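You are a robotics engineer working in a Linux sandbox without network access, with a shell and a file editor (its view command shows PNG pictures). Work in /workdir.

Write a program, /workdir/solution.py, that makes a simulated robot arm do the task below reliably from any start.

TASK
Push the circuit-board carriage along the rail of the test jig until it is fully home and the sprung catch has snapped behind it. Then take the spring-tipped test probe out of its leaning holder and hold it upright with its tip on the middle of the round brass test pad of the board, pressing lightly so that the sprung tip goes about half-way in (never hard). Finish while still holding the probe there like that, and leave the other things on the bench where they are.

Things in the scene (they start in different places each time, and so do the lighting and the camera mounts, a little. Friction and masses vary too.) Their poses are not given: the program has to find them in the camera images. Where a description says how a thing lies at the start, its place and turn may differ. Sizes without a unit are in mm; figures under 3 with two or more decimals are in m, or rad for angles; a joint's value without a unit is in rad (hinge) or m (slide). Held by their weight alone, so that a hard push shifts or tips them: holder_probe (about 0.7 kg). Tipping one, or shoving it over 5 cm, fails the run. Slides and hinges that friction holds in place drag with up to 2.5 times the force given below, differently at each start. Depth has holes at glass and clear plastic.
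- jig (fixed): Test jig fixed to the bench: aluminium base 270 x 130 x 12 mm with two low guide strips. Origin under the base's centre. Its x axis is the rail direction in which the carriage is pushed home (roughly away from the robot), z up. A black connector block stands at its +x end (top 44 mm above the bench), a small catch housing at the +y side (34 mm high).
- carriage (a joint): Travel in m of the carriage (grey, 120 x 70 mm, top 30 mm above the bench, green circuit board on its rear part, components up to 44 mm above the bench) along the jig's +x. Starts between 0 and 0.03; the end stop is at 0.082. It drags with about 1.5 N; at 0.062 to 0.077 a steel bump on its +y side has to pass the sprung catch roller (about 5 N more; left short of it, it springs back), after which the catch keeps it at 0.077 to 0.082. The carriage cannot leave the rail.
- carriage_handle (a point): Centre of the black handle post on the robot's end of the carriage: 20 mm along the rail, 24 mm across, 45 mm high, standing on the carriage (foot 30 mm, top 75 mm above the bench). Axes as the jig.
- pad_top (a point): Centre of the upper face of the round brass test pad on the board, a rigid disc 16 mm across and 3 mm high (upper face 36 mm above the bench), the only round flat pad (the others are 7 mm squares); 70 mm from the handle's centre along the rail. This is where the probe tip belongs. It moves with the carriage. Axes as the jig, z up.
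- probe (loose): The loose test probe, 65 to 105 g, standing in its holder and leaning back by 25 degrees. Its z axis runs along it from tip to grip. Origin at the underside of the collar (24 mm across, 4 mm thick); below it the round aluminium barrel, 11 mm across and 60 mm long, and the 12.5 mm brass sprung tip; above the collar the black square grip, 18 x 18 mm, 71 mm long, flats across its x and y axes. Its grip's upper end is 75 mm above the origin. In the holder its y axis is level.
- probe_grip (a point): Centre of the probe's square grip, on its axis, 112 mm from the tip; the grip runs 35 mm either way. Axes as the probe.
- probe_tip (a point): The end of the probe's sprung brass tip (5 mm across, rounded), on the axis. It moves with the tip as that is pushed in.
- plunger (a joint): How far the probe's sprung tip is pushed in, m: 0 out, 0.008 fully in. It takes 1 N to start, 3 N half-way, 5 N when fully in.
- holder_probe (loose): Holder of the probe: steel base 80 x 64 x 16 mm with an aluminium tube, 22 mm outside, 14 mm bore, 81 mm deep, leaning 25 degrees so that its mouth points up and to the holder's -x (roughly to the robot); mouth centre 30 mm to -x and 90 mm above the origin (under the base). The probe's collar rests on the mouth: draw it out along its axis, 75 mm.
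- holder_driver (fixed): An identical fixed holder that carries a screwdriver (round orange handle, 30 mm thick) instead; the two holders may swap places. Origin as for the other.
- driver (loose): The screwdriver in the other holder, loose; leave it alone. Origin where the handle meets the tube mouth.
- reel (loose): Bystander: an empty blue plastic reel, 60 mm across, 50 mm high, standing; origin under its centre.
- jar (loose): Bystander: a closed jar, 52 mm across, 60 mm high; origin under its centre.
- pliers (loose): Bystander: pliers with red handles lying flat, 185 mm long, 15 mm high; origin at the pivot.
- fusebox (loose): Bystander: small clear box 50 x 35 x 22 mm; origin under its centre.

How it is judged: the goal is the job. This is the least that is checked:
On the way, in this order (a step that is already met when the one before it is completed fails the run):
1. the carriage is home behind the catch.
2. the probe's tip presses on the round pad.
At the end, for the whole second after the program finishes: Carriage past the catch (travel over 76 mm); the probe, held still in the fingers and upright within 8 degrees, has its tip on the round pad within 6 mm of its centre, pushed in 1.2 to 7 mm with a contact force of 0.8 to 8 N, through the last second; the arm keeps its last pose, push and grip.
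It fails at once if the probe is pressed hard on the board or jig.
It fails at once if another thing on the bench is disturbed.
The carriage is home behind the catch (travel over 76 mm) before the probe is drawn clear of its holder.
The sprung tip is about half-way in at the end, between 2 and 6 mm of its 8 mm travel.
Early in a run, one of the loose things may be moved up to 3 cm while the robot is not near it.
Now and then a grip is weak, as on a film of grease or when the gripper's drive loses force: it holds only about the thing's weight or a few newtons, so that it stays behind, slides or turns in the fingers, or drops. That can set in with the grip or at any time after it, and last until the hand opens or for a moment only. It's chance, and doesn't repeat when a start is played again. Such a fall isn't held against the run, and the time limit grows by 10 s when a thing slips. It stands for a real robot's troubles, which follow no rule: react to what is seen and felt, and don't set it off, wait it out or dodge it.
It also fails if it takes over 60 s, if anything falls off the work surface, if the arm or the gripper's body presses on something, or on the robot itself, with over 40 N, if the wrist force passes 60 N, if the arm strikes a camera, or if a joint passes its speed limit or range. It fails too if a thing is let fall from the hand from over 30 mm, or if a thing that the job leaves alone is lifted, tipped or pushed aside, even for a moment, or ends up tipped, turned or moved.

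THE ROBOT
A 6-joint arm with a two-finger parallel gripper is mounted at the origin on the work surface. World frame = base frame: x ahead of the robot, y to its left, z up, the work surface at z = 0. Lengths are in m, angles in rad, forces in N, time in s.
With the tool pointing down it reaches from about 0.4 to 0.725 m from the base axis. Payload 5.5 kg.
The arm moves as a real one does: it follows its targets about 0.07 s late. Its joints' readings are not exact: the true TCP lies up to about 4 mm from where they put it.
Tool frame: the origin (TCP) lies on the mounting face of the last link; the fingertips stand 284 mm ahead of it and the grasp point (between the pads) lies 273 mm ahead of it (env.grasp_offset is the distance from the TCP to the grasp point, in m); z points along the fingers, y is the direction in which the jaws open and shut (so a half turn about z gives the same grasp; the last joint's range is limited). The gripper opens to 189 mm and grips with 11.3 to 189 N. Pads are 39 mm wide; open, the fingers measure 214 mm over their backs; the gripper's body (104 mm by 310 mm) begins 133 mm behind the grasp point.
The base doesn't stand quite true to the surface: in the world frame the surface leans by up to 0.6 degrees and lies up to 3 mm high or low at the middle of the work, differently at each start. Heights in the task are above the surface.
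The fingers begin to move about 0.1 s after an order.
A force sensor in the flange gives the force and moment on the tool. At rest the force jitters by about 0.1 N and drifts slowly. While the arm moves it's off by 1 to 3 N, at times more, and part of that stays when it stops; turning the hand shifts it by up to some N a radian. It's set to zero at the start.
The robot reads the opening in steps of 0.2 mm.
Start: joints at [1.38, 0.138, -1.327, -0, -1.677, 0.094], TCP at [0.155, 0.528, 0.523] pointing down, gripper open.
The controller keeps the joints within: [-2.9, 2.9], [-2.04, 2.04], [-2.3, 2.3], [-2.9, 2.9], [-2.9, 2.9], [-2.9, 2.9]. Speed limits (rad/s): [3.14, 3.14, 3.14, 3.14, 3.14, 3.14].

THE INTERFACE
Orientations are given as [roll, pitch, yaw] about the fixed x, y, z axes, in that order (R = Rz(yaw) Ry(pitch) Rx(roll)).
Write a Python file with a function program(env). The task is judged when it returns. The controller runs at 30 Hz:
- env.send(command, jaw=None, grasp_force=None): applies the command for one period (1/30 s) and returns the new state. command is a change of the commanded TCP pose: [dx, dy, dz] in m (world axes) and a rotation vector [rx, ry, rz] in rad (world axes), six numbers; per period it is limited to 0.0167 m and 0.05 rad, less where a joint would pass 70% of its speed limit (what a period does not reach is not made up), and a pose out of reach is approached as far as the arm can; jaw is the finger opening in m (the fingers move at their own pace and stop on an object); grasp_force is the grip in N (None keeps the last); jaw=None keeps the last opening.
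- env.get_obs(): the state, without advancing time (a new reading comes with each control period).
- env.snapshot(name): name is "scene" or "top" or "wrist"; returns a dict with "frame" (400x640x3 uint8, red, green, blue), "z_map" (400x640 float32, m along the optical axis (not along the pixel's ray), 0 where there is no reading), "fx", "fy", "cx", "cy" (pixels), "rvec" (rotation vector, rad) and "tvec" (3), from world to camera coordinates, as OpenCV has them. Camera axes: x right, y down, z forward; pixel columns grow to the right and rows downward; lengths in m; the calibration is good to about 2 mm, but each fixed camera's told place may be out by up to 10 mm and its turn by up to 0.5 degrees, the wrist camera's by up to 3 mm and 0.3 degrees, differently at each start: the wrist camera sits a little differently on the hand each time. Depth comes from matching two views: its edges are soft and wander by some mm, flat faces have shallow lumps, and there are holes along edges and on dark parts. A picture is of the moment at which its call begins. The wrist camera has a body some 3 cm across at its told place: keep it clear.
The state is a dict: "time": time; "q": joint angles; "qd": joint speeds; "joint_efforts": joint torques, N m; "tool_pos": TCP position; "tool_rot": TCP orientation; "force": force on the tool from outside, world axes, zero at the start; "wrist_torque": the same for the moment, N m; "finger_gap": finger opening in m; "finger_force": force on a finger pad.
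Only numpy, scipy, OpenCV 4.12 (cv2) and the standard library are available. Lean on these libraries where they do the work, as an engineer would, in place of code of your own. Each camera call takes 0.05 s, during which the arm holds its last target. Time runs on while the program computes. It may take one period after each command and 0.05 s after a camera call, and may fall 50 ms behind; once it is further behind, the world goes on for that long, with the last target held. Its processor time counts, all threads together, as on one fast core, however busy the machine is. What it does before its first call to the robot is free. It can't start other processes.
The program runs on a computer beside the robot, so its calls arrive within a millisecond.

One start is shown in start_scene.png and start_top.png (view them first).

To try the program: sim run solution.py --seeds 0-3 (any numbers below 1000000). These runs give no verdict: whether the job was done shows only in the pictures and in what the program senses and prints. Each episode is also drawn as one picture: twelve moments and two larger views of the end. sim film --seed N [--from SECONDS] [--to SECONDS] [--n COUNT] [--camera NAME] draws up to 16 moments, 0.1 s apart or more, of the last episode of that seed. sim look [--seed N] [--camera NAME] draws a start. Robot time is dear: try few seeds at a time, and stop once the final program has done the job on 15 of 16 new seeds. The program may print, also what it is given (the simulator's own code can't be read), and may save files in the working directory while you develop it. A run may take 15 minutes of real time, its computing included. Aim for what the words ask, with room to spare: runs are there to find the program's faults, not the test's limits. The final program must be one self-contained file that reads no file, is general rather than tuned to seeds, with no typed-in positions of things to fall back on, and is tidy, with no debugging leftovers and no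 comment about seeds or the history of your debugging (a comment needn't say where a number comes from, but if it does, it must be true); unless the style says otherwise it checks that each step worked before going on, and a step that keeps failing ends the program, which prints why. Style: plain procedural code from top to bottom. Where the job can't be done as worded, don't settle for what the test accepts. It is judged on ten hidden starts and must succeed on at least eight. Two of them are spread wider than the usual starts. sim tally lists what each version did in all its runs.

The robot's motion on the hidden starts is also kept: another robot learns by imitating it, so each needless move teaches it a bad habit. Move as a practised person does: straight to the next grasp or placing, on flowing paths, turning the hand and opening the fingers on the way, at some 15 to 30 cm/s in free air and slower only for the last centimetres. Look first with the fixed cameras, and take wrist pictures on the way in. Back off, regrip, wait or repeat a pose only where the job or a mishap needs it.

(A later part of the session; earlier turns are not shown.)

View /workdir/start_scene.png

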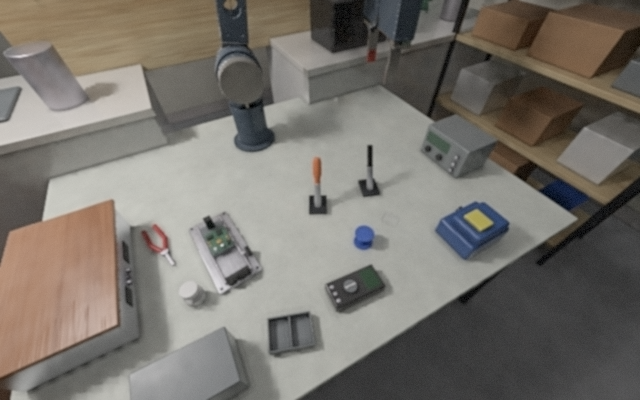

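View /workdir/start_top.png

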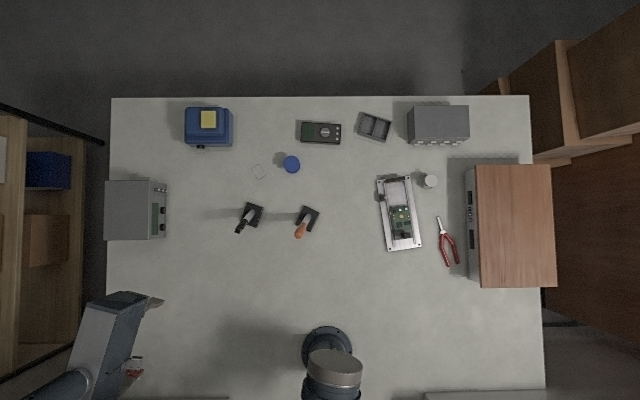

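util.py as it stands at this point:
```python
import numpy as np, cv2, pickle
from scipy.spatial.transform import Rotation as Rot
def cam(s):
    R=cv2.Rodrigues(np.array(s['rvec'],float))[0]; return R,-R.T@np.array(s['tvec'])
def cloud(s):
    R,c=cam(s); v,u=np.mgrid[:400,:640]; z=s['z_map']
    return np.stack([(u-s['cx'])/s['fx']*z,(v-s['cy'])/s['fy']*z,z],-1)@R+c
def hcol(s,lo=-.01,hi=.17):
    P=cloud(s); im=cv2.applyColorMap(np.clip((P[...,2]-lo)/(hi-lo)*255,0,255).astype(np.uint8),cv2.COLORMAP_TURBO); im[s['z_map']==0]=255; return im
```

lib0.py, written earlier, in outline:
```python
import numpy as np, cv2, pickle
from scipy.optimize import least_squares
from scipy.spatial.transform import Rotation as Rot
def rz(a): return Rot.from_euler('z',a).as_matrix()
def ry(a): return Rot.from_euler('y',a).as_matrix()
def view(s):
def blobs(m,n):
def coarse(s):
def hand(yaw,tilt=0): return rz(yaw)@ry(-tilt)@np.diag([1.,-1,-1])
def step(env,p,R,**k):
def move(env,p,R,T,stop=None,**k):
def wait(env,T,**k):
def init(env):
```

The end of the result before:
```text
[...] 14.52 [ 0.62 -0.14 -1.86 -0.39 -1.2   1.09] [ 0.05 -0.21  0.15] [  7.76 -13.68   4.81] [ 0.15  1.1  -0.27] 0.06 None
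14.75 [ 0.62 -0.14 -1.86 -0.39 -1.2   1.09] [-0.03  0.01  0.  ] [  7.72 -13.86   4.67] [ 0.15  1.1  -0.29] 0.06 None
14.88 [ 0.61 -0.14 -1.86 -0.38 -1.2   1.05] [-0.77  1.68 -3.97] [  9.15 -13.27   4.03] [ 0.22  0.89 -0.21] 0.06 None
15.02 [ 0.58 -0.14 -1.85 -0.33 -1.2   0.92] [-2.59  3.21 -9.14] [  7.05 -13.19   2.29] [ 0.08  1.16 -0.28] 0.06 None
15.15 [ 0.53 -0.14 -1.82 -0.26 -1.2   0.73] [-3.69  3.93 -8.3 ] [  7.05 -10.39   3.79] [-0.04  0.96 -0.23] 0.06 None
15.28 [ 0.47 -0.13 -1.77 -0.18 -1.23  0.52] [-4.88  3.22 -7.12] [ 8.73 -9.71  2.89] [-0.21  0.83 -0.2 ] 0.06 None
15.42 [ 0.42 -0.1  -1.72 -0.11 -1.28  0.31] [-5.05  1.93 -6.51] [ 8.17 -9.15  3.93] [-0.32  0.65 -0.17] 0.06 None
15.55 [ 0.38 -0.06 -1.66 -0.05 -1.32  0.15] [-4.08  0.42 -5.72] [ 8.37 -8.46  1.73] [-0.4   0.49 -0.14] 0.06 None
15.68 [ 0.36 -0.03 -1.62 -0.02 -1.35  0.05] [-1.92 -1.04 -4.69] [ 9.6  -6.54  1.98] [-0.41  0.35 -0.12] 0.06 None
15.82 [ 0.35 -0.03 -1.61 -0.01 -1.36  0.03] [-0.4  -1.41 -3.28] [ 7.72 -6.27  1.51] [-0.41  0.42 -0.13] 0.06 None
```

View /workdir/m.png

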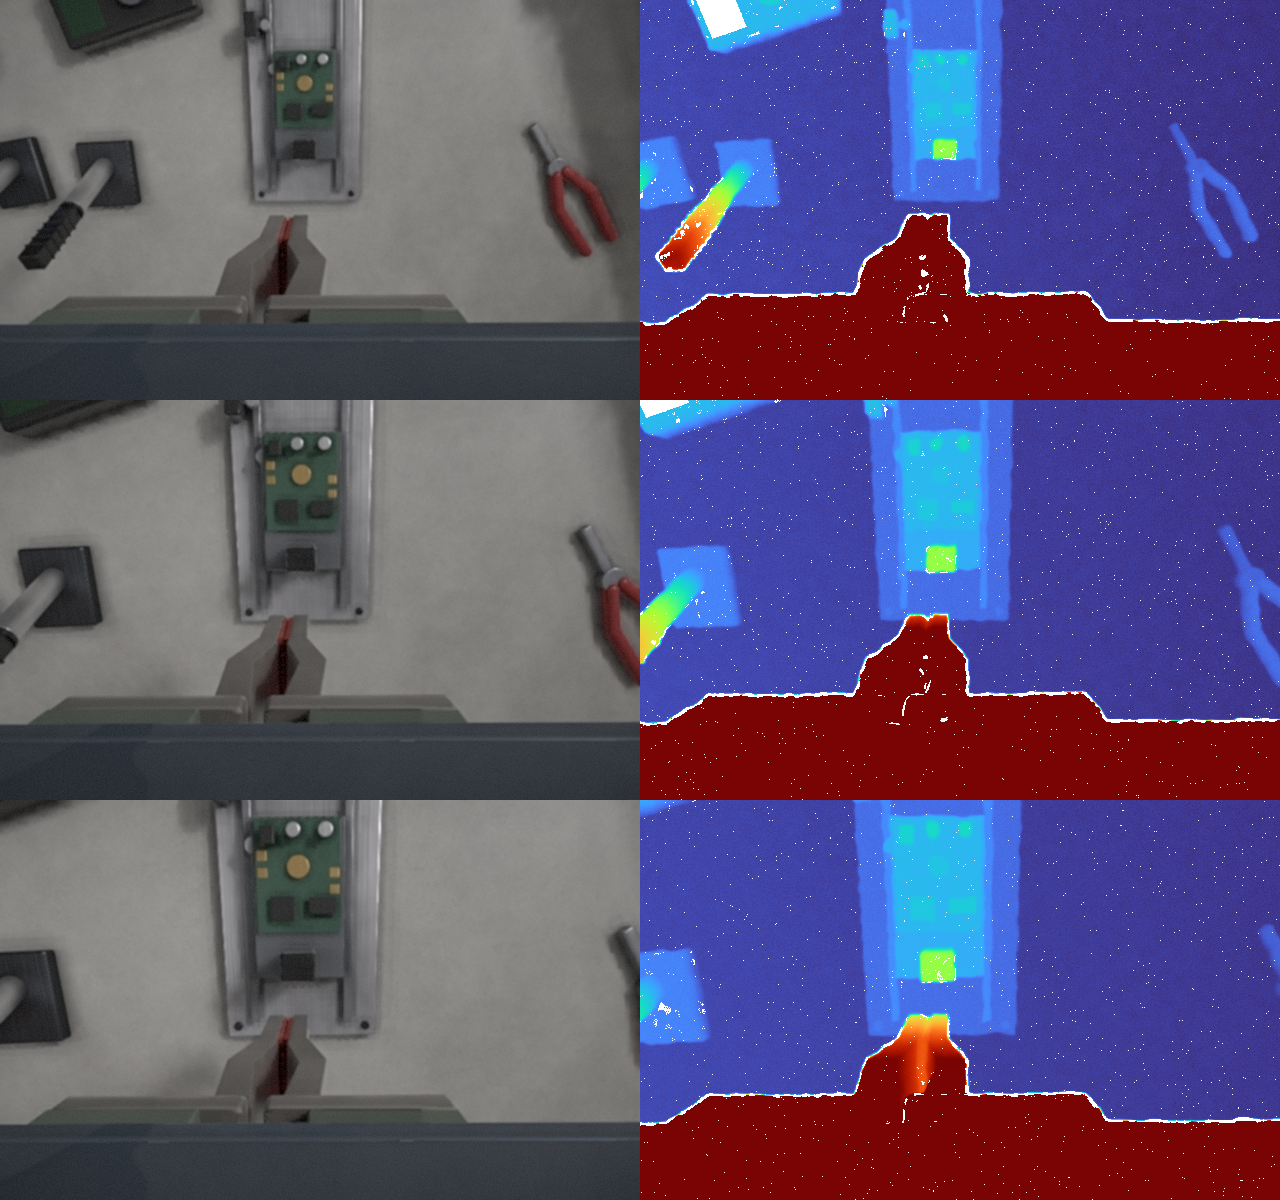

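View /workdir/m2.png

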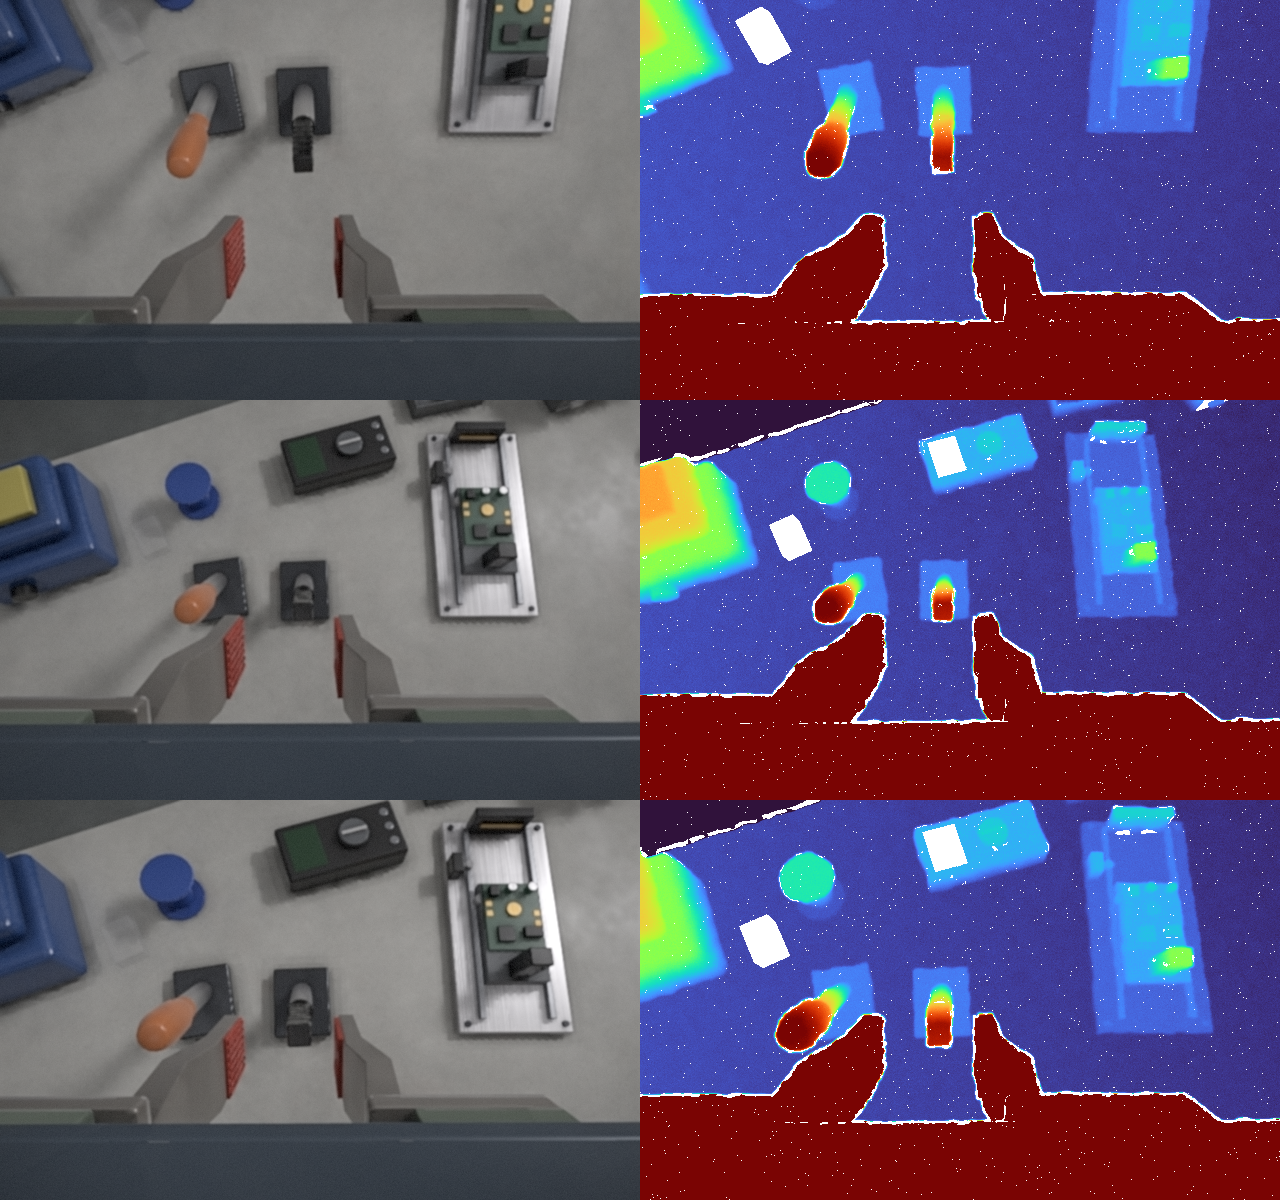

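```bash
cd /workdir; cat > kin.py <<'E'
from util import *
from scipy.optimize import least_squares
L,S=pickle.load(open('data/ex1.pkl','rb'))
np.set_printoptions(precision=4,suppress=True,linewidth=200)
q=np.array([o['q'] for o in L]);p=np.array([o['tool_pos'] for o in L]);R=Rot.from_euler('xyz',[o['tool_rot'] for o in L])
import itertools
best=[]
for sg in itertools.product((1,-1),repeat=5):
  for off in (0,np.pi):
    s=np.r_[1,sg];M=Rot.identity(len(q))
    for i,a in enumerate('zyyzyz'): M=M*Rot.from_euler(a,(s[i]*q[:,i]+(off if i==5 else 0))[:,None])
    best.append(((M.inv()*R).magnitude().max(),sg,off))
best.sort();print(best[:2])
s=np.r_[1,best[0][1]];M=Rot.identity(len(q));Ms=[]
for i,a in enumerate('zyyzyz'): M=M*Rot.from_euler(a,(s[i]*q[:,i])[:,None]);Ms.append(M.as_matrix())
cols=[(0,0),(0,1),(0,2),(1,0),(1,2),(2,0),(2,2),(3,0),(3,1),(4,0),(4,2)]
A=np.stack([Ms[i][:,:,j].ravel() for i,j in cols],1)
x=np.linalg.lstsq(A,p.ravel(),rcond=None);print(list(zip(cols,x[0].round(4))),abs(A@x[0]-p.ravel()).max(),x[3])
for k in ('j0','p0'):
  s=S[k];o=s['obs'];T=Rot.from_euler('xyz',o['tool_rot']).as_matrix();P=((cloud(s)-o['tool_pos'])@T)[s['z_map']>0]
  for z in np.arange(.13,.30,.01):
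    Q=P[abs(P[:,2]-z)<.004]
    if len(Q):print(k,round(z,3),len(Q),np.percentile(Q[:,0],[1,50,97]),np.percentile(Q[:,1],[1,99]))
E
python3 kin.py
```

```bash
cd /workdir; python3 -c "
from util import *
L,S=pickle.load(open('data/ex1.pkl','rb'))
a=cv2.resize(S['p2']['frame'][150:330,160:400,::-1],None,fx=4,fy=4,interpolation=2)
b=cv2.resize(S['s']['frame'][60:240,260:440,::-1],None,fx=4,fy=4,interpolation=2)
cv2.imwrite('m.png',np.hstack([a,b]))"
```

View /workdir/m.png

```text
[(np.float64(8.540003325634755e-16), (1, -1, 1, -1, 1), 3.141592653589793), (np.float64(0.4872711346611039), (1, 1, -1, 1, 1), 3.141592653589793)]
[((0, 0), np.float64(0.0)), ((0, 1), np.float64(0.0124)), ((0, 2), np.float64(0.2933)), ((1, 0), np.float64(-0.0)), ((1, 2), np.float64(0.3725)), ((2, 0), np.float64(-0.0)), ((2, 2), np.float64(0.4993)), ((3, 0), np.float64(0.0)), ((3, 1), np.float64(-0.0638)), ((4, 0), np.float64(0.0)), ((4, 2), np.float64(0.1921))] 8.881784197001252e-16 [47.8924 42.9382 30.4166  3.3682  3.1486  3.0343  2.1405  1.9806  1.3439  0.6232  0.5447]
j0 0.13 2899 [0.0243 0.0264 0.0278] [-0.0541  0.0659]
j0 0.14 5439 [0.0207 0.0262 0.0269] [-0.0538  0.0603]
j0 0.15 382 [0.0126 0.0235 0.0252] [-0.07   0.108]
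j0 0.16 198 [0.0074 0.0179 0.0204] [-0.0753  0.1154]
j0 0.17 617 [0.0035 0.0154 0.0164] [-0.0718  0.0699]
j0 0.18 626 [-0.002   0.0156  0.0163] [-0.0501  0.0497]
j0 0.19 531 [-0.007   0.0154  0.0161] [-0.0217  0.0231]
j0 0.2 746 [-0.0138  0.014   0.016 ] [-0.0225  0.0232]
j0 0.21 658 [-0.0078  0.0137  0.0159] [-0.0186  0.0235]
j0 0.22 612 [-0.0107  0.0119  0.0158] [-0.0176  0.0234]
j0 0.23 395 [-0.03    0.012   0.0158] [-0.0159  0.1218]
j0 0.24 462 [-0.0273  0.0119  0.0158] [-0.0159  0.0218]
j0 0.25 182 [0.0008 0.015  0.0162] [-0.0115  0.0183]
j0 0.26 168 [-0.0315  0.0152  0.016 ] [-0.0465  0.0451]
j0 0.27 129 [-0.0495  0.0153  0.0159] [-0.1332  0.0145]
j0 0.28 52 [-0.0402  0.014   0.0151] [-0.0515  0.0261]
j0 0.29 13 [-0.0491  0.0107  0.0131] [-0.1598  0.0332]
p0 0.13 2459 [0.024  0.0263 0.0277] [-0.0644  0.0889]
p0 0.14 5160 [0.02   0.0261 0.0269] [-0.0707  0.0878]
p0 0.15 462 [0.0121 0.0229 0.0251] [-0.0767  0.1053]
p0 0.16 438 [0.0067 0.0153 0.02  ] [-0.0756  0.1132]
p0 0.17 782 [0.0018 0.0153 0.0161] [-0.0902  0.0914]
p0 0.18 762 [-0.0046  0.0151  0.0161] [-0.0549  0.084 ]
p0 0.19 709 [-0.0089  0.0152  0.0161] [-0.0502  0.1032]
p0 0.2 1195 [-0.0148  0.0069  0.0161] [-0.052   0.0533]
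p0 0.21 1371 [-0.0197  0.002   0.0157] [-0.0511  0.0535]
p0 0.22 1147 [-0.0233  0.0027  0.0158] [-0.0519  0.0486]
p0 0.23 623 [-0.0273  0.0072  0.0161] [-0.0578  0.061 ]
p0 0.24 804 [-0.0313  0.002   0.0164] [-0.0409  0.0437]
p0 0.25 381 [-0.0365  0.01    0.0159] [-0.0585  0.052 ]
p0 0.26 356 [-0.0414  0.0106  0.0157] [-0.0467  0.0662]
p0 0.27 259 [-0.0466  0.0121  0.0158] [-0.0422  0.1239]
p0 0.28 103 [-0.0576  0.0098  0.0157] [-0.0498  0.1308]
p0 0.29 40 [-0.0654 -0.0119  0.0136] [-0.1798  0.0643]
```

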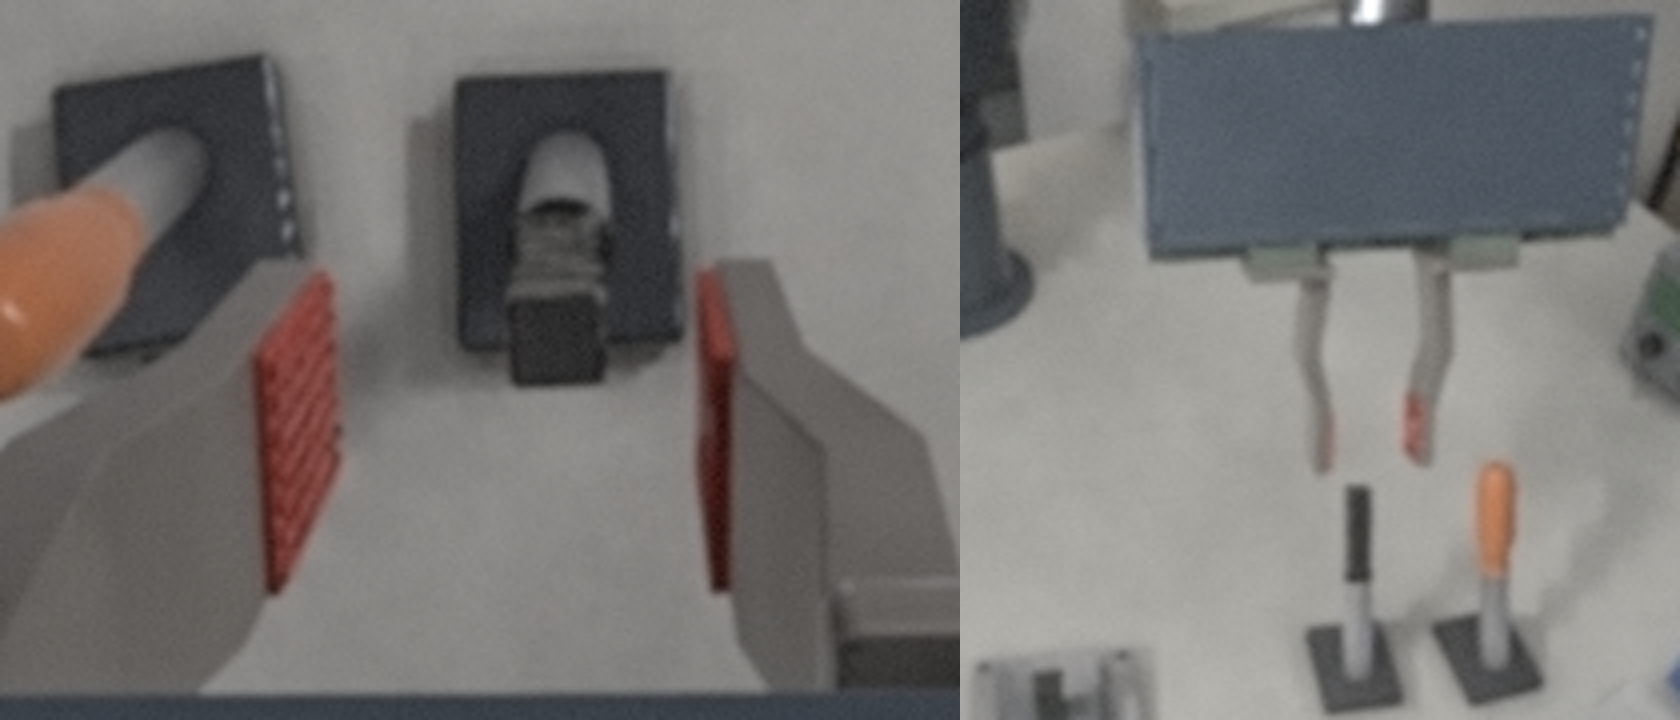

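```bash
cd /workdir; cat > t2.py <<'E'
from lib0 import *
L,S=pickle.load(open('data/ex1.pkl','rb'))
s=view(S['p2']);P=s['P']
b=[b for b in blobs((P[...,2]>.006)&(P[...,2]<.09),5000) if abs(P[b].mean(0)[1]+.14)<.06][0]
(c,wh,a)=cv2.minAreaRect(P[b][:,:2].astype(np.float32));print(c,wh,a)
yaw=np.radians(a-90)
out=[]
for k in ('p2','j0','j1'):
    s=view(S[k]);P=s['P'];Q=(P-[*c,0])@rz(yaw)
    m=(abs(Q[...,0])<.15)&(abs(Q[...,1])<.08)&(Q[...,2]<.09)&(Q[...,2]>-.01)
    im=np.zeros((481,901,3),np.uint8);im2=im.copy()
    col=cv2.applyColorMap(np.clip(Q[...,2]/.08*255,0,255).astype(np.uint8),cv2.COLORMAP_TURBO)
    for q,cc,f in zip(Q[m],col[m],s['frame'][m]):
        p=(int(q[0]*3000+450),int(240-q[1]*3000));cv2.circle(im,p,3,cc.tolist(),-1);cv2.circle(im2,p,3,f[::-1].tolist(),-1)
    out.append(np.hstack([im,im2]))
    Q=Q[m]*1e3
    for n,mm in dict(base=(Q[:,2]>6),handle=Q[:,2]>60,carr=(Q[:,2]>24)&(Q[:,0]<80)&(Q[:,1]<38),conn=(Q[:,2]>30)&(Q[:,0]>95),catch=(Q[:,2]>26)&(Q[:,1]>44)&(Q[:,0]<95)).items():
        if mm.any():print(k,n,np.percentile(Q[mm],[.5,50,99.5],axis=0).T.round(1).tolist())
cv2.imwrite('m.png',np.vstack(out))
E
python3 t2.py
```

View /workdir/m.png

```text
(0.6513499021530151, -0.1455109566450119) (0.13559703528881073, 0.30080586671829224) 68.72908020019531
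p2 base [[-148.5, -27.7, 124.3], [-65.0, 10.3, 66.6], [6.7, 13.6, 75.2]]
p2 handle [[-91.4, -82.8, -67.8], [-18.5, 4.2, 13.2], [60.1, 73.9, 76.9]]
p2 carr [[-94.9, -42.0, 24.7], [-36.6, 8.5, 37.1], [24.3, 33.3, 76.0]]
p2 conn [[98.5, 104.6, 124.4], [-37.4, 4.6, 37.8], [30.2, 41.2, 45.8]]
p2 catch [[37.0, 48.6, 66.0], [44.2, 60.2, 67.0], [26.1, 32.9, 36.0]]
j0 base [[-147.5, -25.1, 78.3], [-64.9, -0.3, 65.1], [7.1, 13.3, 75.2]]
j0 handle [[-90.9, -79.3, -70.7], [-13.1, -0.7, 11.7], [61.0, 74.6, 77.1]]
j0 carr [[-94.4, -32.3, 24.3], [-35.9, 0.2, 36.5], [24.5, 33.0, 75.9]]
j0 catch [[37.9, 50.6, 64.7], [44.7, 55.6, 63.9], [26.1, 33.2, 36.1]]
j1 base [[-147.3, -37.0, 53.6], [-64.9, -1.1, 64.9], [7.5, 14.2, 75.6]]
j1 handle [[-132.6, -80.7, -71.2], [-12.5, -0.5, 12.0], [60.9, 74.7, 77.1]]
j1 carr [[-99.4, -32.0, 25.0], [-35.8, -0.5, 35.7], [24.5, 33.0, 76.2]]
j1 catch [[37.5, 43.8, 50.2], [44.7, 54.8, 63.5], [26.0, 33.2, 35.8]]
```

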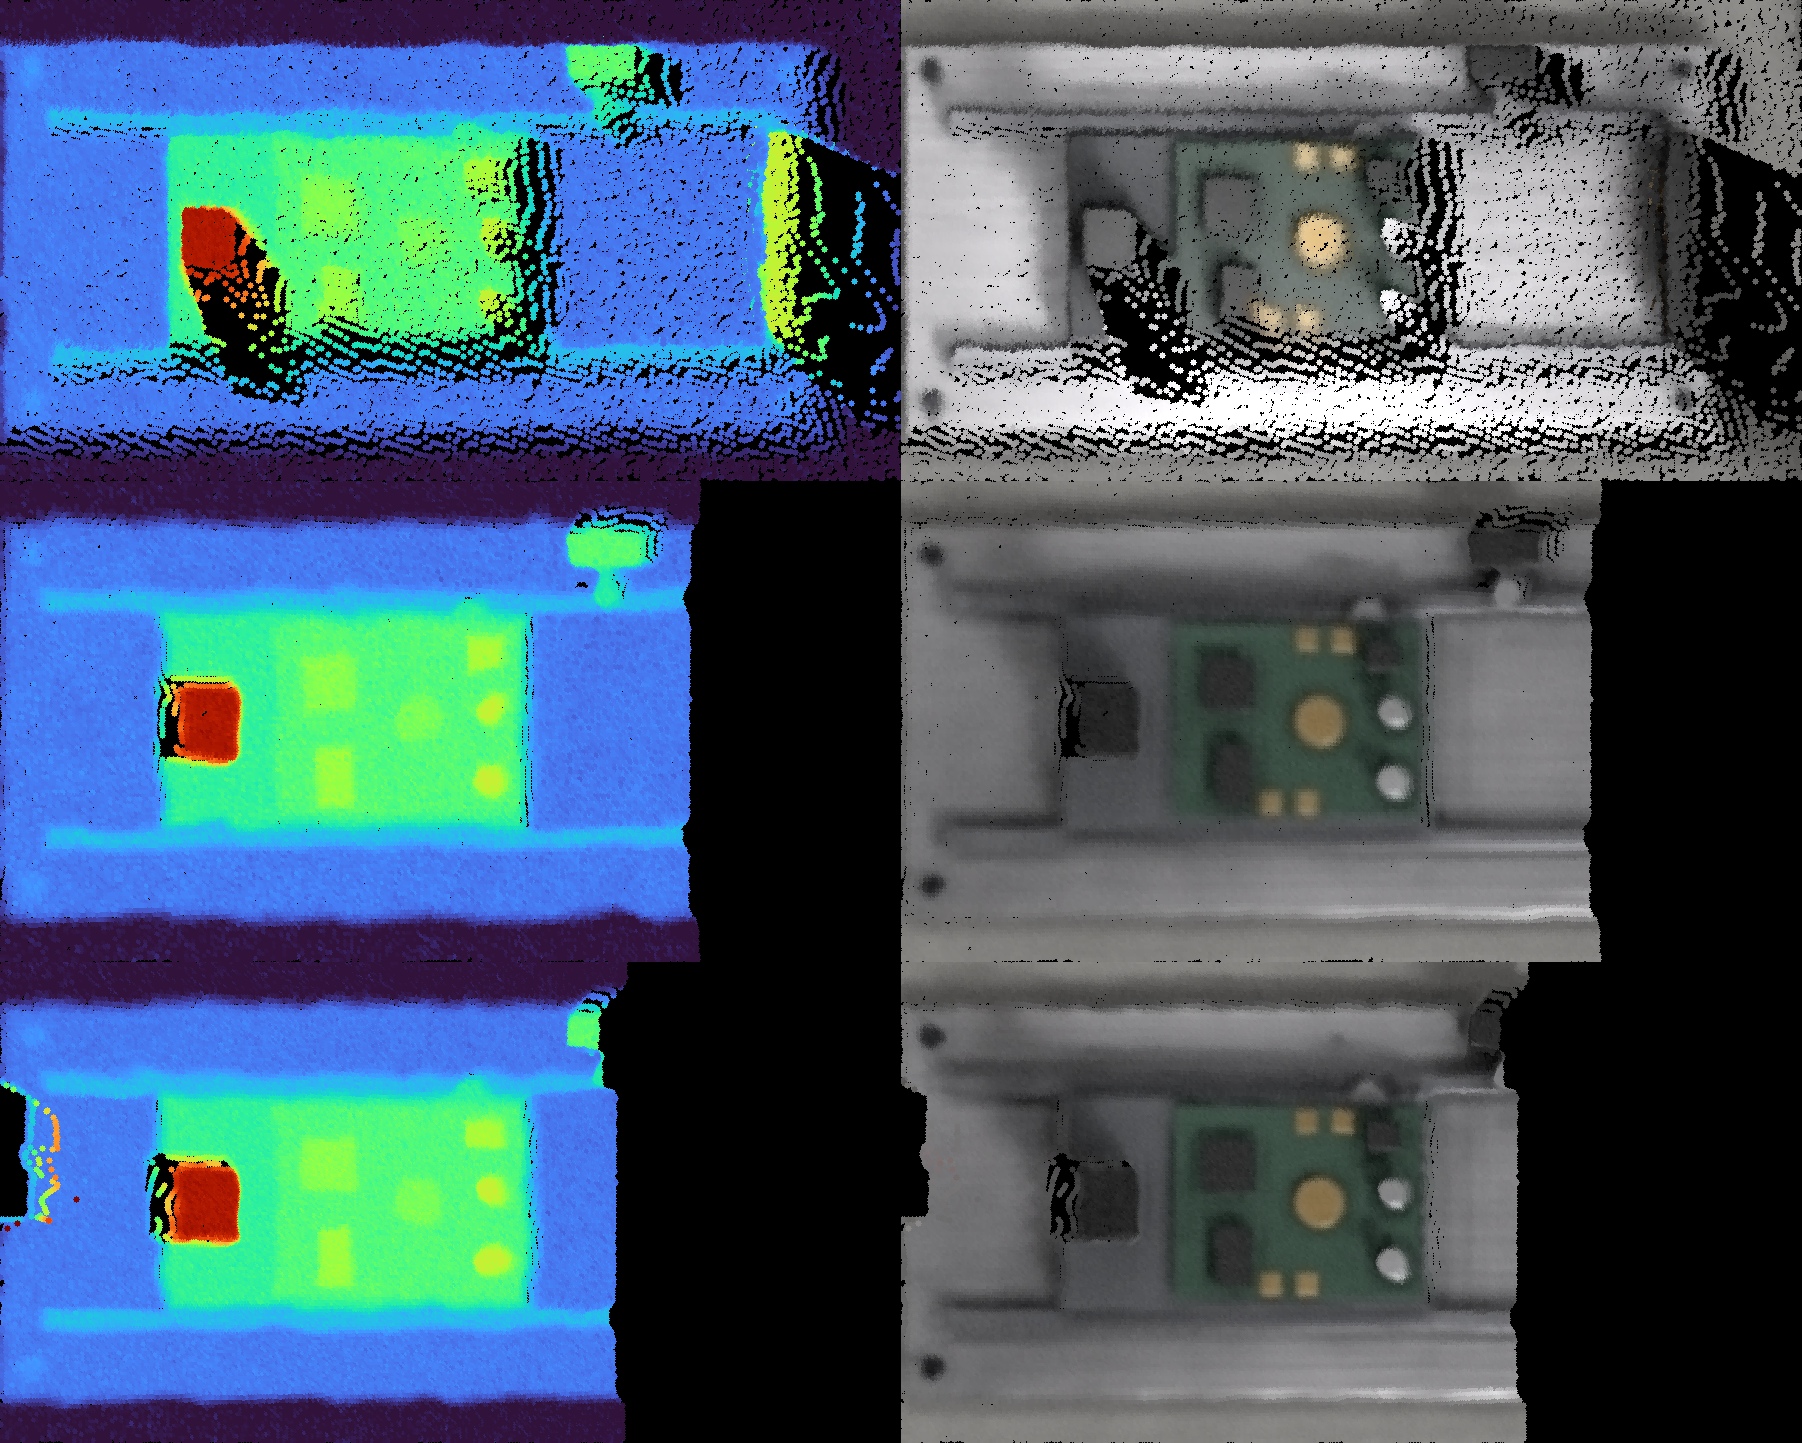

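```bash
cd /workdir; cat > solution.py <<'E'
"""Push the jig's carriage home, then hold the sprung test probe on the board's round pad."""
import cv2
import numpy as np
from scipy.interpolate import BSpline
from scipy.optimize import least_squares
from scipy.spatial.transform import Rotation

DT = 1 / 30
UP = np.array([0.0, 0.0, 1.0])

# Arm and hand (m, rad).
SHOULDER_Y, SHOULDER_Z, UPPER_ARM, FOREARM = 0.0124, 0.2933, 0.3725, 0.4993
WRIST_Y, WRIST_TO_GRASP = -0.0638, 0.465
JOINT_RANGE = np.array([2.9, 2.04, 2.3, 2.9, 2.9, 2.9])
FINGER_HALF_WIDTH = 0.0195

# Jig: places along the rail in its own frame, heights above the bench.
HANDLE_AT_ZERO, END_STOP, HANDLE_TO_PAD = -0.090, 0.082, 0.070
PAD_HEIGHT, PUSH_HEIGHT = 0.036, 0.066

# Probe: its pose is that of the centre of its grip, z from tip to grip.
LEAN = np.radians(25)
GRIP_TO_TIP, GRIP_TO_MOUTH, GRIP_WIDTH = 0.112, 0.0395, 0.018
MOUTH = np.array([-0.030, 0.0, 0.090])

JAW_OPEN, GRIP_FORCE, PRESS_FORCE = 0.048, 60.0, 3.0
FREE_SPEED, ACCELERATION = 0.28, 0.7

# The commanded pose and speed of the grasp point, and the wrist camera's shift on the hand.
hand = {}


# ---------------------------------------------------------------- geometry

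def rot_z(a):
    return cv2.Rodrigues(np.array([0.0, 0.0, a]))[0]


def rot_y(a):
    return cv2.Rodrigues(np.array([0.0, a, 0.0]))[0]


def norm(v):
    return np.linalg.norm(v, axis=-1)


def hand_axes(yaw, tilt=0.0):
    """Tool orientation: fingers down, then swung by tilt towards the heading yaw."""
    return rot_z(yaw) @ rot_y(-tilt) @ np.diag([1.0, -1.0, -1.0])


def joint_angles(points, axes):
    """Inverse kinematics for many hand poses; the elbow comes out as 0 beyond reach."""
    wrist = points - WRIST_TO_GRASP * axes[:, :, 2]
    side = np.cross(UP, wrist)
    for _ in range(8):
        x, y, z = (wrist - WRIST_Y * side / norm(side)[:, None] - SHOULDER_Z * UP).T
        out = np.sqrt(np.maximum(x * x + y * y - SHOULDER_Y ** 2, 1e-9))
        base = np.arctan2(y, x) - np.arctan2(SHOULDER_Y, out)
        cosine = (out * out + z * z - UPPER_ARM ** 2 - FOREARM ** 2) / (2 * UPPER_ARM * FOREARM)
        bend = np.arccos(np.clip(cosine, -1, 1))
        shoulder = np.arctan2(out, z) - np.arctan2(FOREARM * np.sin(bend), UPPER_ARM + FOREARM * np.cos(bend))
        forearm = Rotation.from_euler("ZY", np.c_[base, shoulder + bend]).as_matrix()
        side = np.cross(forearm[:, :, 2], axes[:, :, 2])
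    rest = Rotation.from_matrix(forearm.transpose(0, 2, 1) @ axes @ rot_z(np.pi)).as_euler("ZYZ")
    return np.c_[base, shoulder, -bend, rest * [1, -1, 1]]


def joint_margin(points, axes):
    """Least distance (rad) of each pose from a joint limit, a straight elbow or a straight wrist."""
    q = np.abs(joint_angles(points, axes))
    return np.c_[JOINT_RANGE - q, q[:, 2] - 0.55, q[:, 4] - 0.25].min(axis=1)


def box_distance(p, centre, size):
    d = np.abs(p - centre) - np.multiply(size, 0.5)
    return norm(np.maximum(d, 0)) + np.minimum(d.max(axis=-1), 0)


def rod_distance(p, low, high, radius):
    flat = np.c_[norm(p[:, :2]), p[:, 2]]
    return box_distance(flat, [0, (low + high) / 2], [2 * radius, high - low])


def probe_distance(p):
    """Signed distance from points in the probe's frame to its grip, collar, barrel and tip."""
    return np.minimum.reduce([box_distance(p, 0.0, [GRIP_WIDTH, GRIP_WIDTH, 0.071]),
                              rod_distance(p, -0.0395, -0.0355, 0.012),
                              rod_distance(p, -0.0995, -0.0395, 0.0055),
                              rod_distance(p, -GRIP_TO_TIP, -0.0995, 0.0025)])


# ---------------------------------------------------------------- seeing

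def measured_pose(env):
    state = env.get_obs()
    axes = Rotation.from_euler("xyz", state["tool_rot"]).as_matrix()
    return state["tool_pos"] + env.grasp_offset * axes[:, 2], axes


def thin(points, count):
    return points[np.linspace(0, len(points) - 1, min(count, len(points))).astype(int)]


def blobs(mask, least):
    """Pixel indices (rows, columns) of each connected patch of a mask."""
    _, labels, stats, _ = cv2.connectedComponentsWithStats(mask.astype(np.uint8))
    found = []
    for label, (x, y, w, h, area) in enumerate(stats):
        if label and area >= least:
            rows, cols = np.nonzero(labels[y:y + h, x:x + w] == label)
            found.append((rows + y, cols + x))
    return found


def look(env, camera):
    """Take a picture; add each pixel's world point and height above the bench."""
    point, axes = measured_pose(env)
    view = dict(env.snapshot(camera), hand=(point, axes))
    turn = cv2.Rodrigues(np.asarray(view["rvec"], float))[0]
    eye = -turn.T @ np.asarray(view["tvec"], float)
    if camera == "wrist":
        eye += axes @ hand["camera_shift"]
    depth = view["z_map"]
    rows, cols = (np.arange(n, dtype=np.float32) for n in depth.shape)
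    local = cv2.merge([depth * np.float32((cols - view["cx"]) / view["fx"]),
                       depth * np.float32((rows - view["cy"]) / view["fy"])[:, None], depth])
    points = cv2.transform(local, np.c_[turn.T, eye])
    valid = depth > 0

    sample = points[::6, ::6][valid[::6, ::6]].astype(float)
    sample = sample[(sample[:, 0] > 0.1) & (norm(sample[:, :2]) < 0.9) & (np.abs(sample[:, 2]) < 0.03)]
    design = np.c_[sample[:, :2], np.ones(len(sample))]
    bench = np.array([0.0, 0.0, np.percentile(sample[:, 2], 40)])
    for band in (0.008, 0.006, 0.004, 0.003):
        flat = np.abs(sample[:, 2] - design @ bench) < band
        bench = np.linalg.lstsq(design[flat], sample[flat, 2], rcond=None)[0]
    height = cv2.transform(points, np.array([[-bench[0], -bench[1], 1.0, -bench[2]]]))
    height[~valid] = -1.0
    smooth = valid & (cv2.morphologyEx(depth, cv2.MORPH_GRADIENT, np.ones((3, 3))) < 0.035 * depth)
    view.update(turn=turn, eye=eye, points=points, bench=bench, height=height, smooth=smooth)
    return view


def above_bench(view, xy, height):
    return np.array([xy[0], xy[1], view["bench"] @ [xy[0], xy[1], 1.0] + height])


def near(view, xy, radius):
    dx, dy = (view["points"][..., i] - np.float32(xy[i]) for i in (0, 1))
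    return dx * dx + dy * dy < radius ** 2


def fit_jig(view, jig):
    """Refine (x, y, yaw, travel) by fitting the jig's relief to the heights seen; also gives the misfit."""
    mask = near(view, jig, 0.17) & (view["height"] > -0.01) & (view["height"] < 0.085)
    seen = np.c_[view["points"][mask][:, :2], view["height"][mask]]
    local = (seen - [jig[0], jig[1], 0]) @ rot_z(jig[2])
    seen = thin(seen[(np.abs(local[:, 0]) < 0.155) & (np.abs(local[:, 1]) < 0.08)], 4000)

    def misfit(guess, blur):
        x, y, h = ((seen - [guess[0], guess[1], 0]) @ rot_z(guess[2])).T

        def block(centre, length, width):
            inside = np.minimum(length / 2 - np.abs(x - centre), width / 2 - np.abs(y))
            return 0.5 + 0.5 * np.tanh(inside / blur)

        handle = HANDLE_AT_ZERO + guess[3]
        return (0.012 * block(0, 0.27, 0.13) + 0.020 * block(handle + 0.046, 0.12, 0.07)
                + 0.043 * block(handle, 0.02, 0.024) + 0.032 * block(0.126, 0.014, 0.07) - h)

    for blur in (0.006, 0.002):
        fit = least_squares(misfit, jig, args=(blur,), loss="soft_l1", f_scale=0.004,
                            x_scale=[1, 1, 10, 1], ftol=1e-3, max_nfev=10)
        jig = fit.x
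    return jig, np.abs(fit.fun).mean()


def on_rail(jig, along):
    return jig[:2] + along * rot_z(jig[2])[:2, 0]


def find_jig(view):
    """Find the jig from a fixed camera: a small post with a green board beside it."""
    points, height, colour = view["points"], view["height"], view["frame"].astype(np.float32)
    green = points[(height > 0.022) & (height < 0.05) & (colour[..., 1] > 1.12 * colour[..., 0])
                   & (colour[..., 1] > 1.05 * colour[..., 2])][:, :2]
    best, least = None, 0.005
    for blob in blobs(near(view, (0, 0), 0.9) & (height > 0.054), 8):
        post = points[blob][:, :2]
        if np.ptp(post, axis=0).max() > 0.045 or height[blob].max() > 0.095:
            continue
        handle = post.mean(axis=0)
        board = green[norm(green - handle) < 0.11] - handle
        if len(board) < 15:
            continue
        yaw = np.arctan2(board[:, 1].mean(), board[:, 0].mean())
        origin = handle - (HANDLE_AT_ZERO + 0.015) * rot_z(yaw)[:2, 0]
        jig, misfit = fit_jig(view, np.r_[origin, yaw, 0.015])
        if misfit < least:
            best, least = jig, misfit
    return best


def find_pad(view, expected, radius):
    """Centre of the round brass pad's upper face, or None if it is not wholly in sight."""
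    colour = view["frame"].astype(np.float32)
    brass = (colour[..., 0] > 1.18 * colour[..., 2]) & (colour[..., 0] > colour[..., 1])
    top = above_bench(view, expected, PAD_HEIGHT)[2]
    for rows, cols in blobs(brass, 60):
        if len(rows) > 1200:
            continue
        rays = np.c_[(cols - view["cx"]) / view["fx"], (rows - view["cy"]) / view["fy"],
                     np.ones(len(rows))] @ view["turn"]
        face = view["eye"] + rays * ((top - view["eye"][2]) / rays[:, 2:])
        widths = 4 * np.sqrt(np.linalg.eigvalsh(np.cov(face[:, :2].T)))
        centre = face.mean(axis=0)
        if norm(centre[:2] - expected[:2]) < radius and 0.013 < widths[0] and widths[1] < 0.02:
            return centre
    return None


def fit_standing_probe(view, mask, grip, yaw):
    """Fit probe, tube and holder base to the points; gives the probe's pose and the misfit."""
    seen = thin(view["points"][mask], 900).astype(float)

    def pose(guess):
        return guess[:3], rot_z(guess[3]) @ rot_y(-LEAN)

    def misfit(guess):
        centre, axes = pose(guess)
        local = (seen - centre) @ axes
        in_holder = (seen - centre + GRIP_TO_MOUTH * axes[:, 2]) @ rot_z(guess[3]) + MOUTH
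        return np.minimum.reduce([probe_distance(local), rod_distance(local, -0.125, -GRIP_TO_MOUTH, 0.011),
                                  box_distance(in_holder, [0, 0, 0.008], [0.08, 0.064, 0.016])])

    fit = least_squares(misfit, np.r_[grip, yaw], loss="soft_l1", f_scale=0.001,
                        x_scale=[1, 1, 1, 20], ftol=1e-3, max_nfev=15)
    return pose(fit.x), np.median(np.abs(fit.fun))


def find_standing_probe(view, around, radius):
    """Pose of the probe in its holder: the slim leaning thing that is not orange."""
    points, height = view["points"], view["height"]
    for blob in blobs(near(view, around, radius) & (height > 0.05) & (height < 0.185), 25):
        rod, h = points[blob], height[blob]
        if np.ptp(rod[:, :2], axis=0).max() > 0.12 or not 0.14 < np.percentile(h, 97) < 0.175:
            continue
        red, _, blue = np.median(view["frame"][blob][h > 0.11], axis=0)
        if red > 1.3 * blue + 8:
            continue
        head = np.median(rod[h > 0.135], axis=0)
        foot = points[near(view, head, 0.11) & (height > 0.025) & (height < 0.06)]
        slope = np.polyfit(h, rod[:, :2], 1)[0]
        yaw = np.arctan2(-slope[1], -slope[0])
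        heading = rot_z(yaw)[:, 0]
        grip = above_bench(view, head + 0.008 * heading, MOUTH[2] + GRIP_TO_MOUTH * np.cos(LEAN))
        mask = near(view, grip + 0.047 * heading, 0.056) & (height > 0.011) & (height < 0.05)
        mask[blob] = True
        pose, misfit = fit_standing_probe(view, mask & view["smooth"], grip, yaw)
        if misfit < 0.003:
            return pose
    return None


# ---------------------------------------------------------------- moving

def command(env, point, axes, **jaws):
    """Order the hand's pose for one period."""
    shift = point - hand["point"] - env.grasp_offset * (axes[:, 2] - hand["axes"][:, 2])
    turn = Rotation.from_matrix(axes @ hand["axes"].T).as_rotvec()
    hand.update(speed=norm(point - hand["point"]) / DT, point=point, axes=axes)
    return env.send(np.r_[shift, turn], **jaws)


def hold(env, periods, **jaws):
    """Stand still; gives the mean force on the tool."""
    return np.mean([command(env, hand["point"], hand["axes"], **jaws)["force"] for _ in range(periods)], axis=0)


def curve(corners):
    """Smooth curve over 0..1 from the first corner to the last, rounding those between."""
    degree = min(2, len(corners) - 1)
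    knots = np.r_[[0] * degree, np.linspace(0, 1, len(corners) - degree + 1), [1] * degree]
    return BSpline(knots, np.array(corners), degree)


def plan_path(corners, axes, speed=FREE_SPEED, end_speed=0.0, turning=(0.0, 1.0)):
    """Hand poses, one a period, along a rounded path; the hand turns over the given share of its length."""
    path = curve([hand["point"], *corners])
    u = np.linspace(0, 1, 80)
    points = path(u)
    chords = np.diff(points, axis=0)
    steps = np.maximum(norm(chords), 1e-7)
    length = np.r_[0, np.cumsum(steps)]
    turn = Rotation.from_matrix(axes @ hand["axes"].T).as_rotvec()

    def turned(s):
        share = np.clip((s / length[-1] - turning[0]) / (turning[1] - turning[0]), 0, 1)
        return Rotation.from_rotvec(np.outer(share ** 2 * (3 - 2 * share), turn)).as_matrix() @ hand["axes"]

    frames = turned(length)
    joint_steps = np.abs(np.diff(np.unwrap(joint_angles(points, frames), axis=0), axis=0)).max(axis=1)
    turn_steps = np.linalg.norm(np.diff(frames, axis=0), axis=(1, 2)) / np.sqrt(2)
    wrist_steps = norm(np.diff(points - WRIST_TO_GRASP * frames[:, :, 2], axis=0))
    bends = norm(np.gradient(chords / steps[:, None], axis=0)) / steps
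    limit = steps / np.maximum.reduce([steps / speed, joint_steps / 1.7, turn_steps / 1.2, wrist_steps / 0.42,
                                       steps * np.sqrt(bends / ACCELERATION)])
    v = np.r_[min(hand["speed"], limit[0]), np.minimum(limit[:-1], limit[1:]), min(end_speed, limit[-1])]
    gained = 2 * ACCELERATION * np.abs(length[:, None] - length)
    v = np.sqrt((v ** 2 + gained).min(axis=1))
    times = np.r_[0, np.cumsum(2 * steps / (v[:-1] + v[1:]))]
    count = int(np.ceil(times[-1] / DT))
    s = CubicHermiteSpline(times, length, v)(np.arange(1, count + 1) / count * times[-1])
    return list(zip(path(np.interp(s, length, u)), turned(s)))


def follow(env, poses, **jaws):
    for point, axes in poses:
        command(env, point, axes, **jaws)
E
sed -i 's/import BSpline/import BSpline, CubicHermiteSpline/' solution.py; cp solution.py base.py
cat > wrap.py <<'E'


import pickle as _pk, time as _tm
_program = program
class _Rec:
    def __init__(s, env): s.e=env; s.grasp_offset=env.grasp_offset; s.L=[]; s.S=[]; s.MotionError=env.MotionError
    def get_obs(s): return s.e.get_obs()
    def send(s, c, **k):
        o=s.e.send(c, **k); s.L.append(dict(o, cmd=hand['point'].copy(), cmdR=hand['axes'].copy(), k=k)); return o
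    def snapshot(s, n):
        o=s.e.get_obs(); r=s.e.snapshot(n); s.S.append(dict(r, obs=o, name=n)); return r
def program(env):
    r=_Rec(env)
    try: _program(r)
    finally:
        n=len(r.L)
        for _ in range(30): r.send(np.zeros(6))
        r.snapshot('scene'); r.snapshot('wrist')
        tag='%05d'%(abs(float(np.sum(r.S[0]['tvec'])))*1e8%1e5)
        _pk.dump((r.L,r.S),open('/workdir/data/run_%s.pkl'%tag,'wb')); print('log',tag)
E
cat > rp.py <<'E'
import pickle,numpy as np,cv2,time
np.set_printoptions(precision=4,suppress=True,linewidth=200)
class Env:
    grasp_offset=.2729
    def __init__(s,snap,obs=None): s.s=snap;s.o=obs or snap['obs']
    def get_obs(s): return s.o
    def snapshot(s,n): return s.s
def load(t): return pickle.load(open(f'/workdir/data/{t}.pkl','rb'))
E
cat > t3.py <<'E'
from rp import *
from base import *
hand['camera_shift']=np.zeros(3)
yw=lambda p:None if p is None else (p[0],round(np.arctan2(p[1][1,0],p[1][0,0]),3))
for i in range(6):
    d=load(f'start_{i}')
    for n in ('top','scene'):
        t=time.process_time();v=look(Env(d[n],d['obs']),n);t1=time.process_time();j=find_jig(v);t2=time.process_time();p=find_standing_probe(v,(0,0),.85);t3=time.process_time()
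        print(i,n,j,yw(p),np.diff([t,t1,t2,t3]))
        if i==0 and n=='top':J,Pp=j,p
L,S=load('ex1')
for k in S:
    if k=='s':continue
    v=look(Env(S[k]),'wrist');t=time.process_time();j=fit_jig(v,J);t1=time.process_time()
    print(k,j,find_pad(v,on_rail(J,J[3]-.02),.03),on_rail(j[0],j[0][3]-.02),yw(find_standing_probe(v,Pp[0],.1)),t1-t,time.process_time()-t1)
q=np.array([o['q'] for o in L]);R=Rotation.from_euler('xyz',[o['tool_rot'] for o in L]).as_matrix();p=np.array([o['tool_pos'] for o in L])+.2729*R[:,:,2]
print(abs(joint_angles(p,R)-q).max(0))
E
OMP_NUM_THREADS=1 python3 t3.py
```

```text
0 top [ 0.6459 -0.1356 -0.3709  0.023 ] (array([0.6049, 0.1405, 0.1313]), np.float64(-0.389)) [0.0132 0.0358 0.0279]
0 scene [ 0.6334 -0.1371 -0.3686  0.0243] None [0.0065 0.0331 0.0082]
1 top [ 0.5047 -0.1118 -0.1619  0.0107] (array([0.427 , 0.2115, 0.1238]), np.float64(0.333)) [0.0075 0.0251 0.0204]
1 scene [ 0.5153 -0.1257 -0.1637  0.009 ] None [0.0039 0.0277 0.0078]
2 top [ 0.5402 -0.2311 -0.6378  0.0193] (array([0.5488, 0.2574, 0.1378]), np.float64(-0.69)) [0.0054 0.0254 0.0374]
2 scene [ 0.5292 -0.2251 -0.6446  0.0197] (array([0.5303, 0.2555, 0.1267]), np.float64(-0.444)) [0.0053 0.0388 0.0303]
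3 top [ 0.5385 -0.2623  0.072   0.0015] (array([0.3688, 0.2214, 0.1216]), np.float64(0.189)) [0.0055 0.0241 0.0241]
3 scene [ 0.5394 -0.2525  0.0689  0.0021] None [0.0046 0.0306 0.0072]
4 top [ 0.5578 -0.0384 -0.108   0.0196] (array([0.4114, 0.1388, 0.1207]), np.float64(0.527)) [0.0061 0.0246 0.0294]
4 scene [ 0.5591 -0.0394 -0.0956  0.0186] None [0.0048 0.0325 0.0076]
5 top [ 0.6186 -0.1887 -0.0981  0.004 ] (array([0.4731, 0.1737, 0.123 ]), np.float64(-0.627)) [0.0052 0.0277 0.0305]
5 scene [ 0.6212 -0.1915 -0.1084  0.0024] (array([0.4695, 0.1654, 0.1258]), np.float64(-0.522)) [0.0045 0.0347 0.0297]
j0 (array([ 0.6369, -0.1398, -0.3692,  0.0244]), np.float64(0.00220640924892779)) [ 0.6409 -0.1419  0.037 ] [ 0.6411 -0.1414] (array([0.5927, 0.1338, 0.1288]), np.float64(-0.315)) 0.03126582599999983 0.04002346600000006
j1m (array([ 0.6366, -0.1396, -0.3653,  0.0248]), np.float64(0.0022075201346806322)) [ 0.6405 -0.142   0.0373] [ 0.6411 -0.1414] None 0.029237246999999966 0.007851199999999947
j1 (array([ 0.6359, -0.1396, -0.3676,  0.0252]), np.float64(0.002185315880389948)) [ 0.6406 -0.1419  0.0373] [ 0.6407 -0.1414] None 0.02824005499999993 0.008051191000000069
j2 (array([ 0.6364, -0.14  , -0.3692,  0.0247]), np.float64(0.002124033351864317)) [ 0.6404 -0.142   0.0374] [ 0.6408 -0.1417] None 0.031171178999999993 0.006367836999999987
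p0 (array([ 0.6376, -0.1396, -0.3598,  0.0236]), np.float64(0.0022026525906945066)) None [ 0.641  -0.1409] (array([0.5923, 0.1334, 0.1282]), np.float64(-0.297)) 0.02429463300000001 0.03308617800000002
p1 (array([ 0.6375, -0.138 , -0.3641,  0.0253]), np.float64(0.0027952572964142163)) None [ 0.6425 -0.1399] (array([0.5923, 0.1357, 0.1271]), np.float64(-0.334)) 0.02566430299999989 0.03774979299999992
p2 (array([ 0.6369, -0.1386, -0.3658,  0.0253]), np.float64(0.0029332358854363607)) None [ 0.6418 -0.1405] (array([0.5919, 0.1351, 0.1272]), np.float64(-0.334)) 0.02293550199999994 0.035670139999999906
[0.     0.0002 0.     0.     0.0001 0.0001]
```

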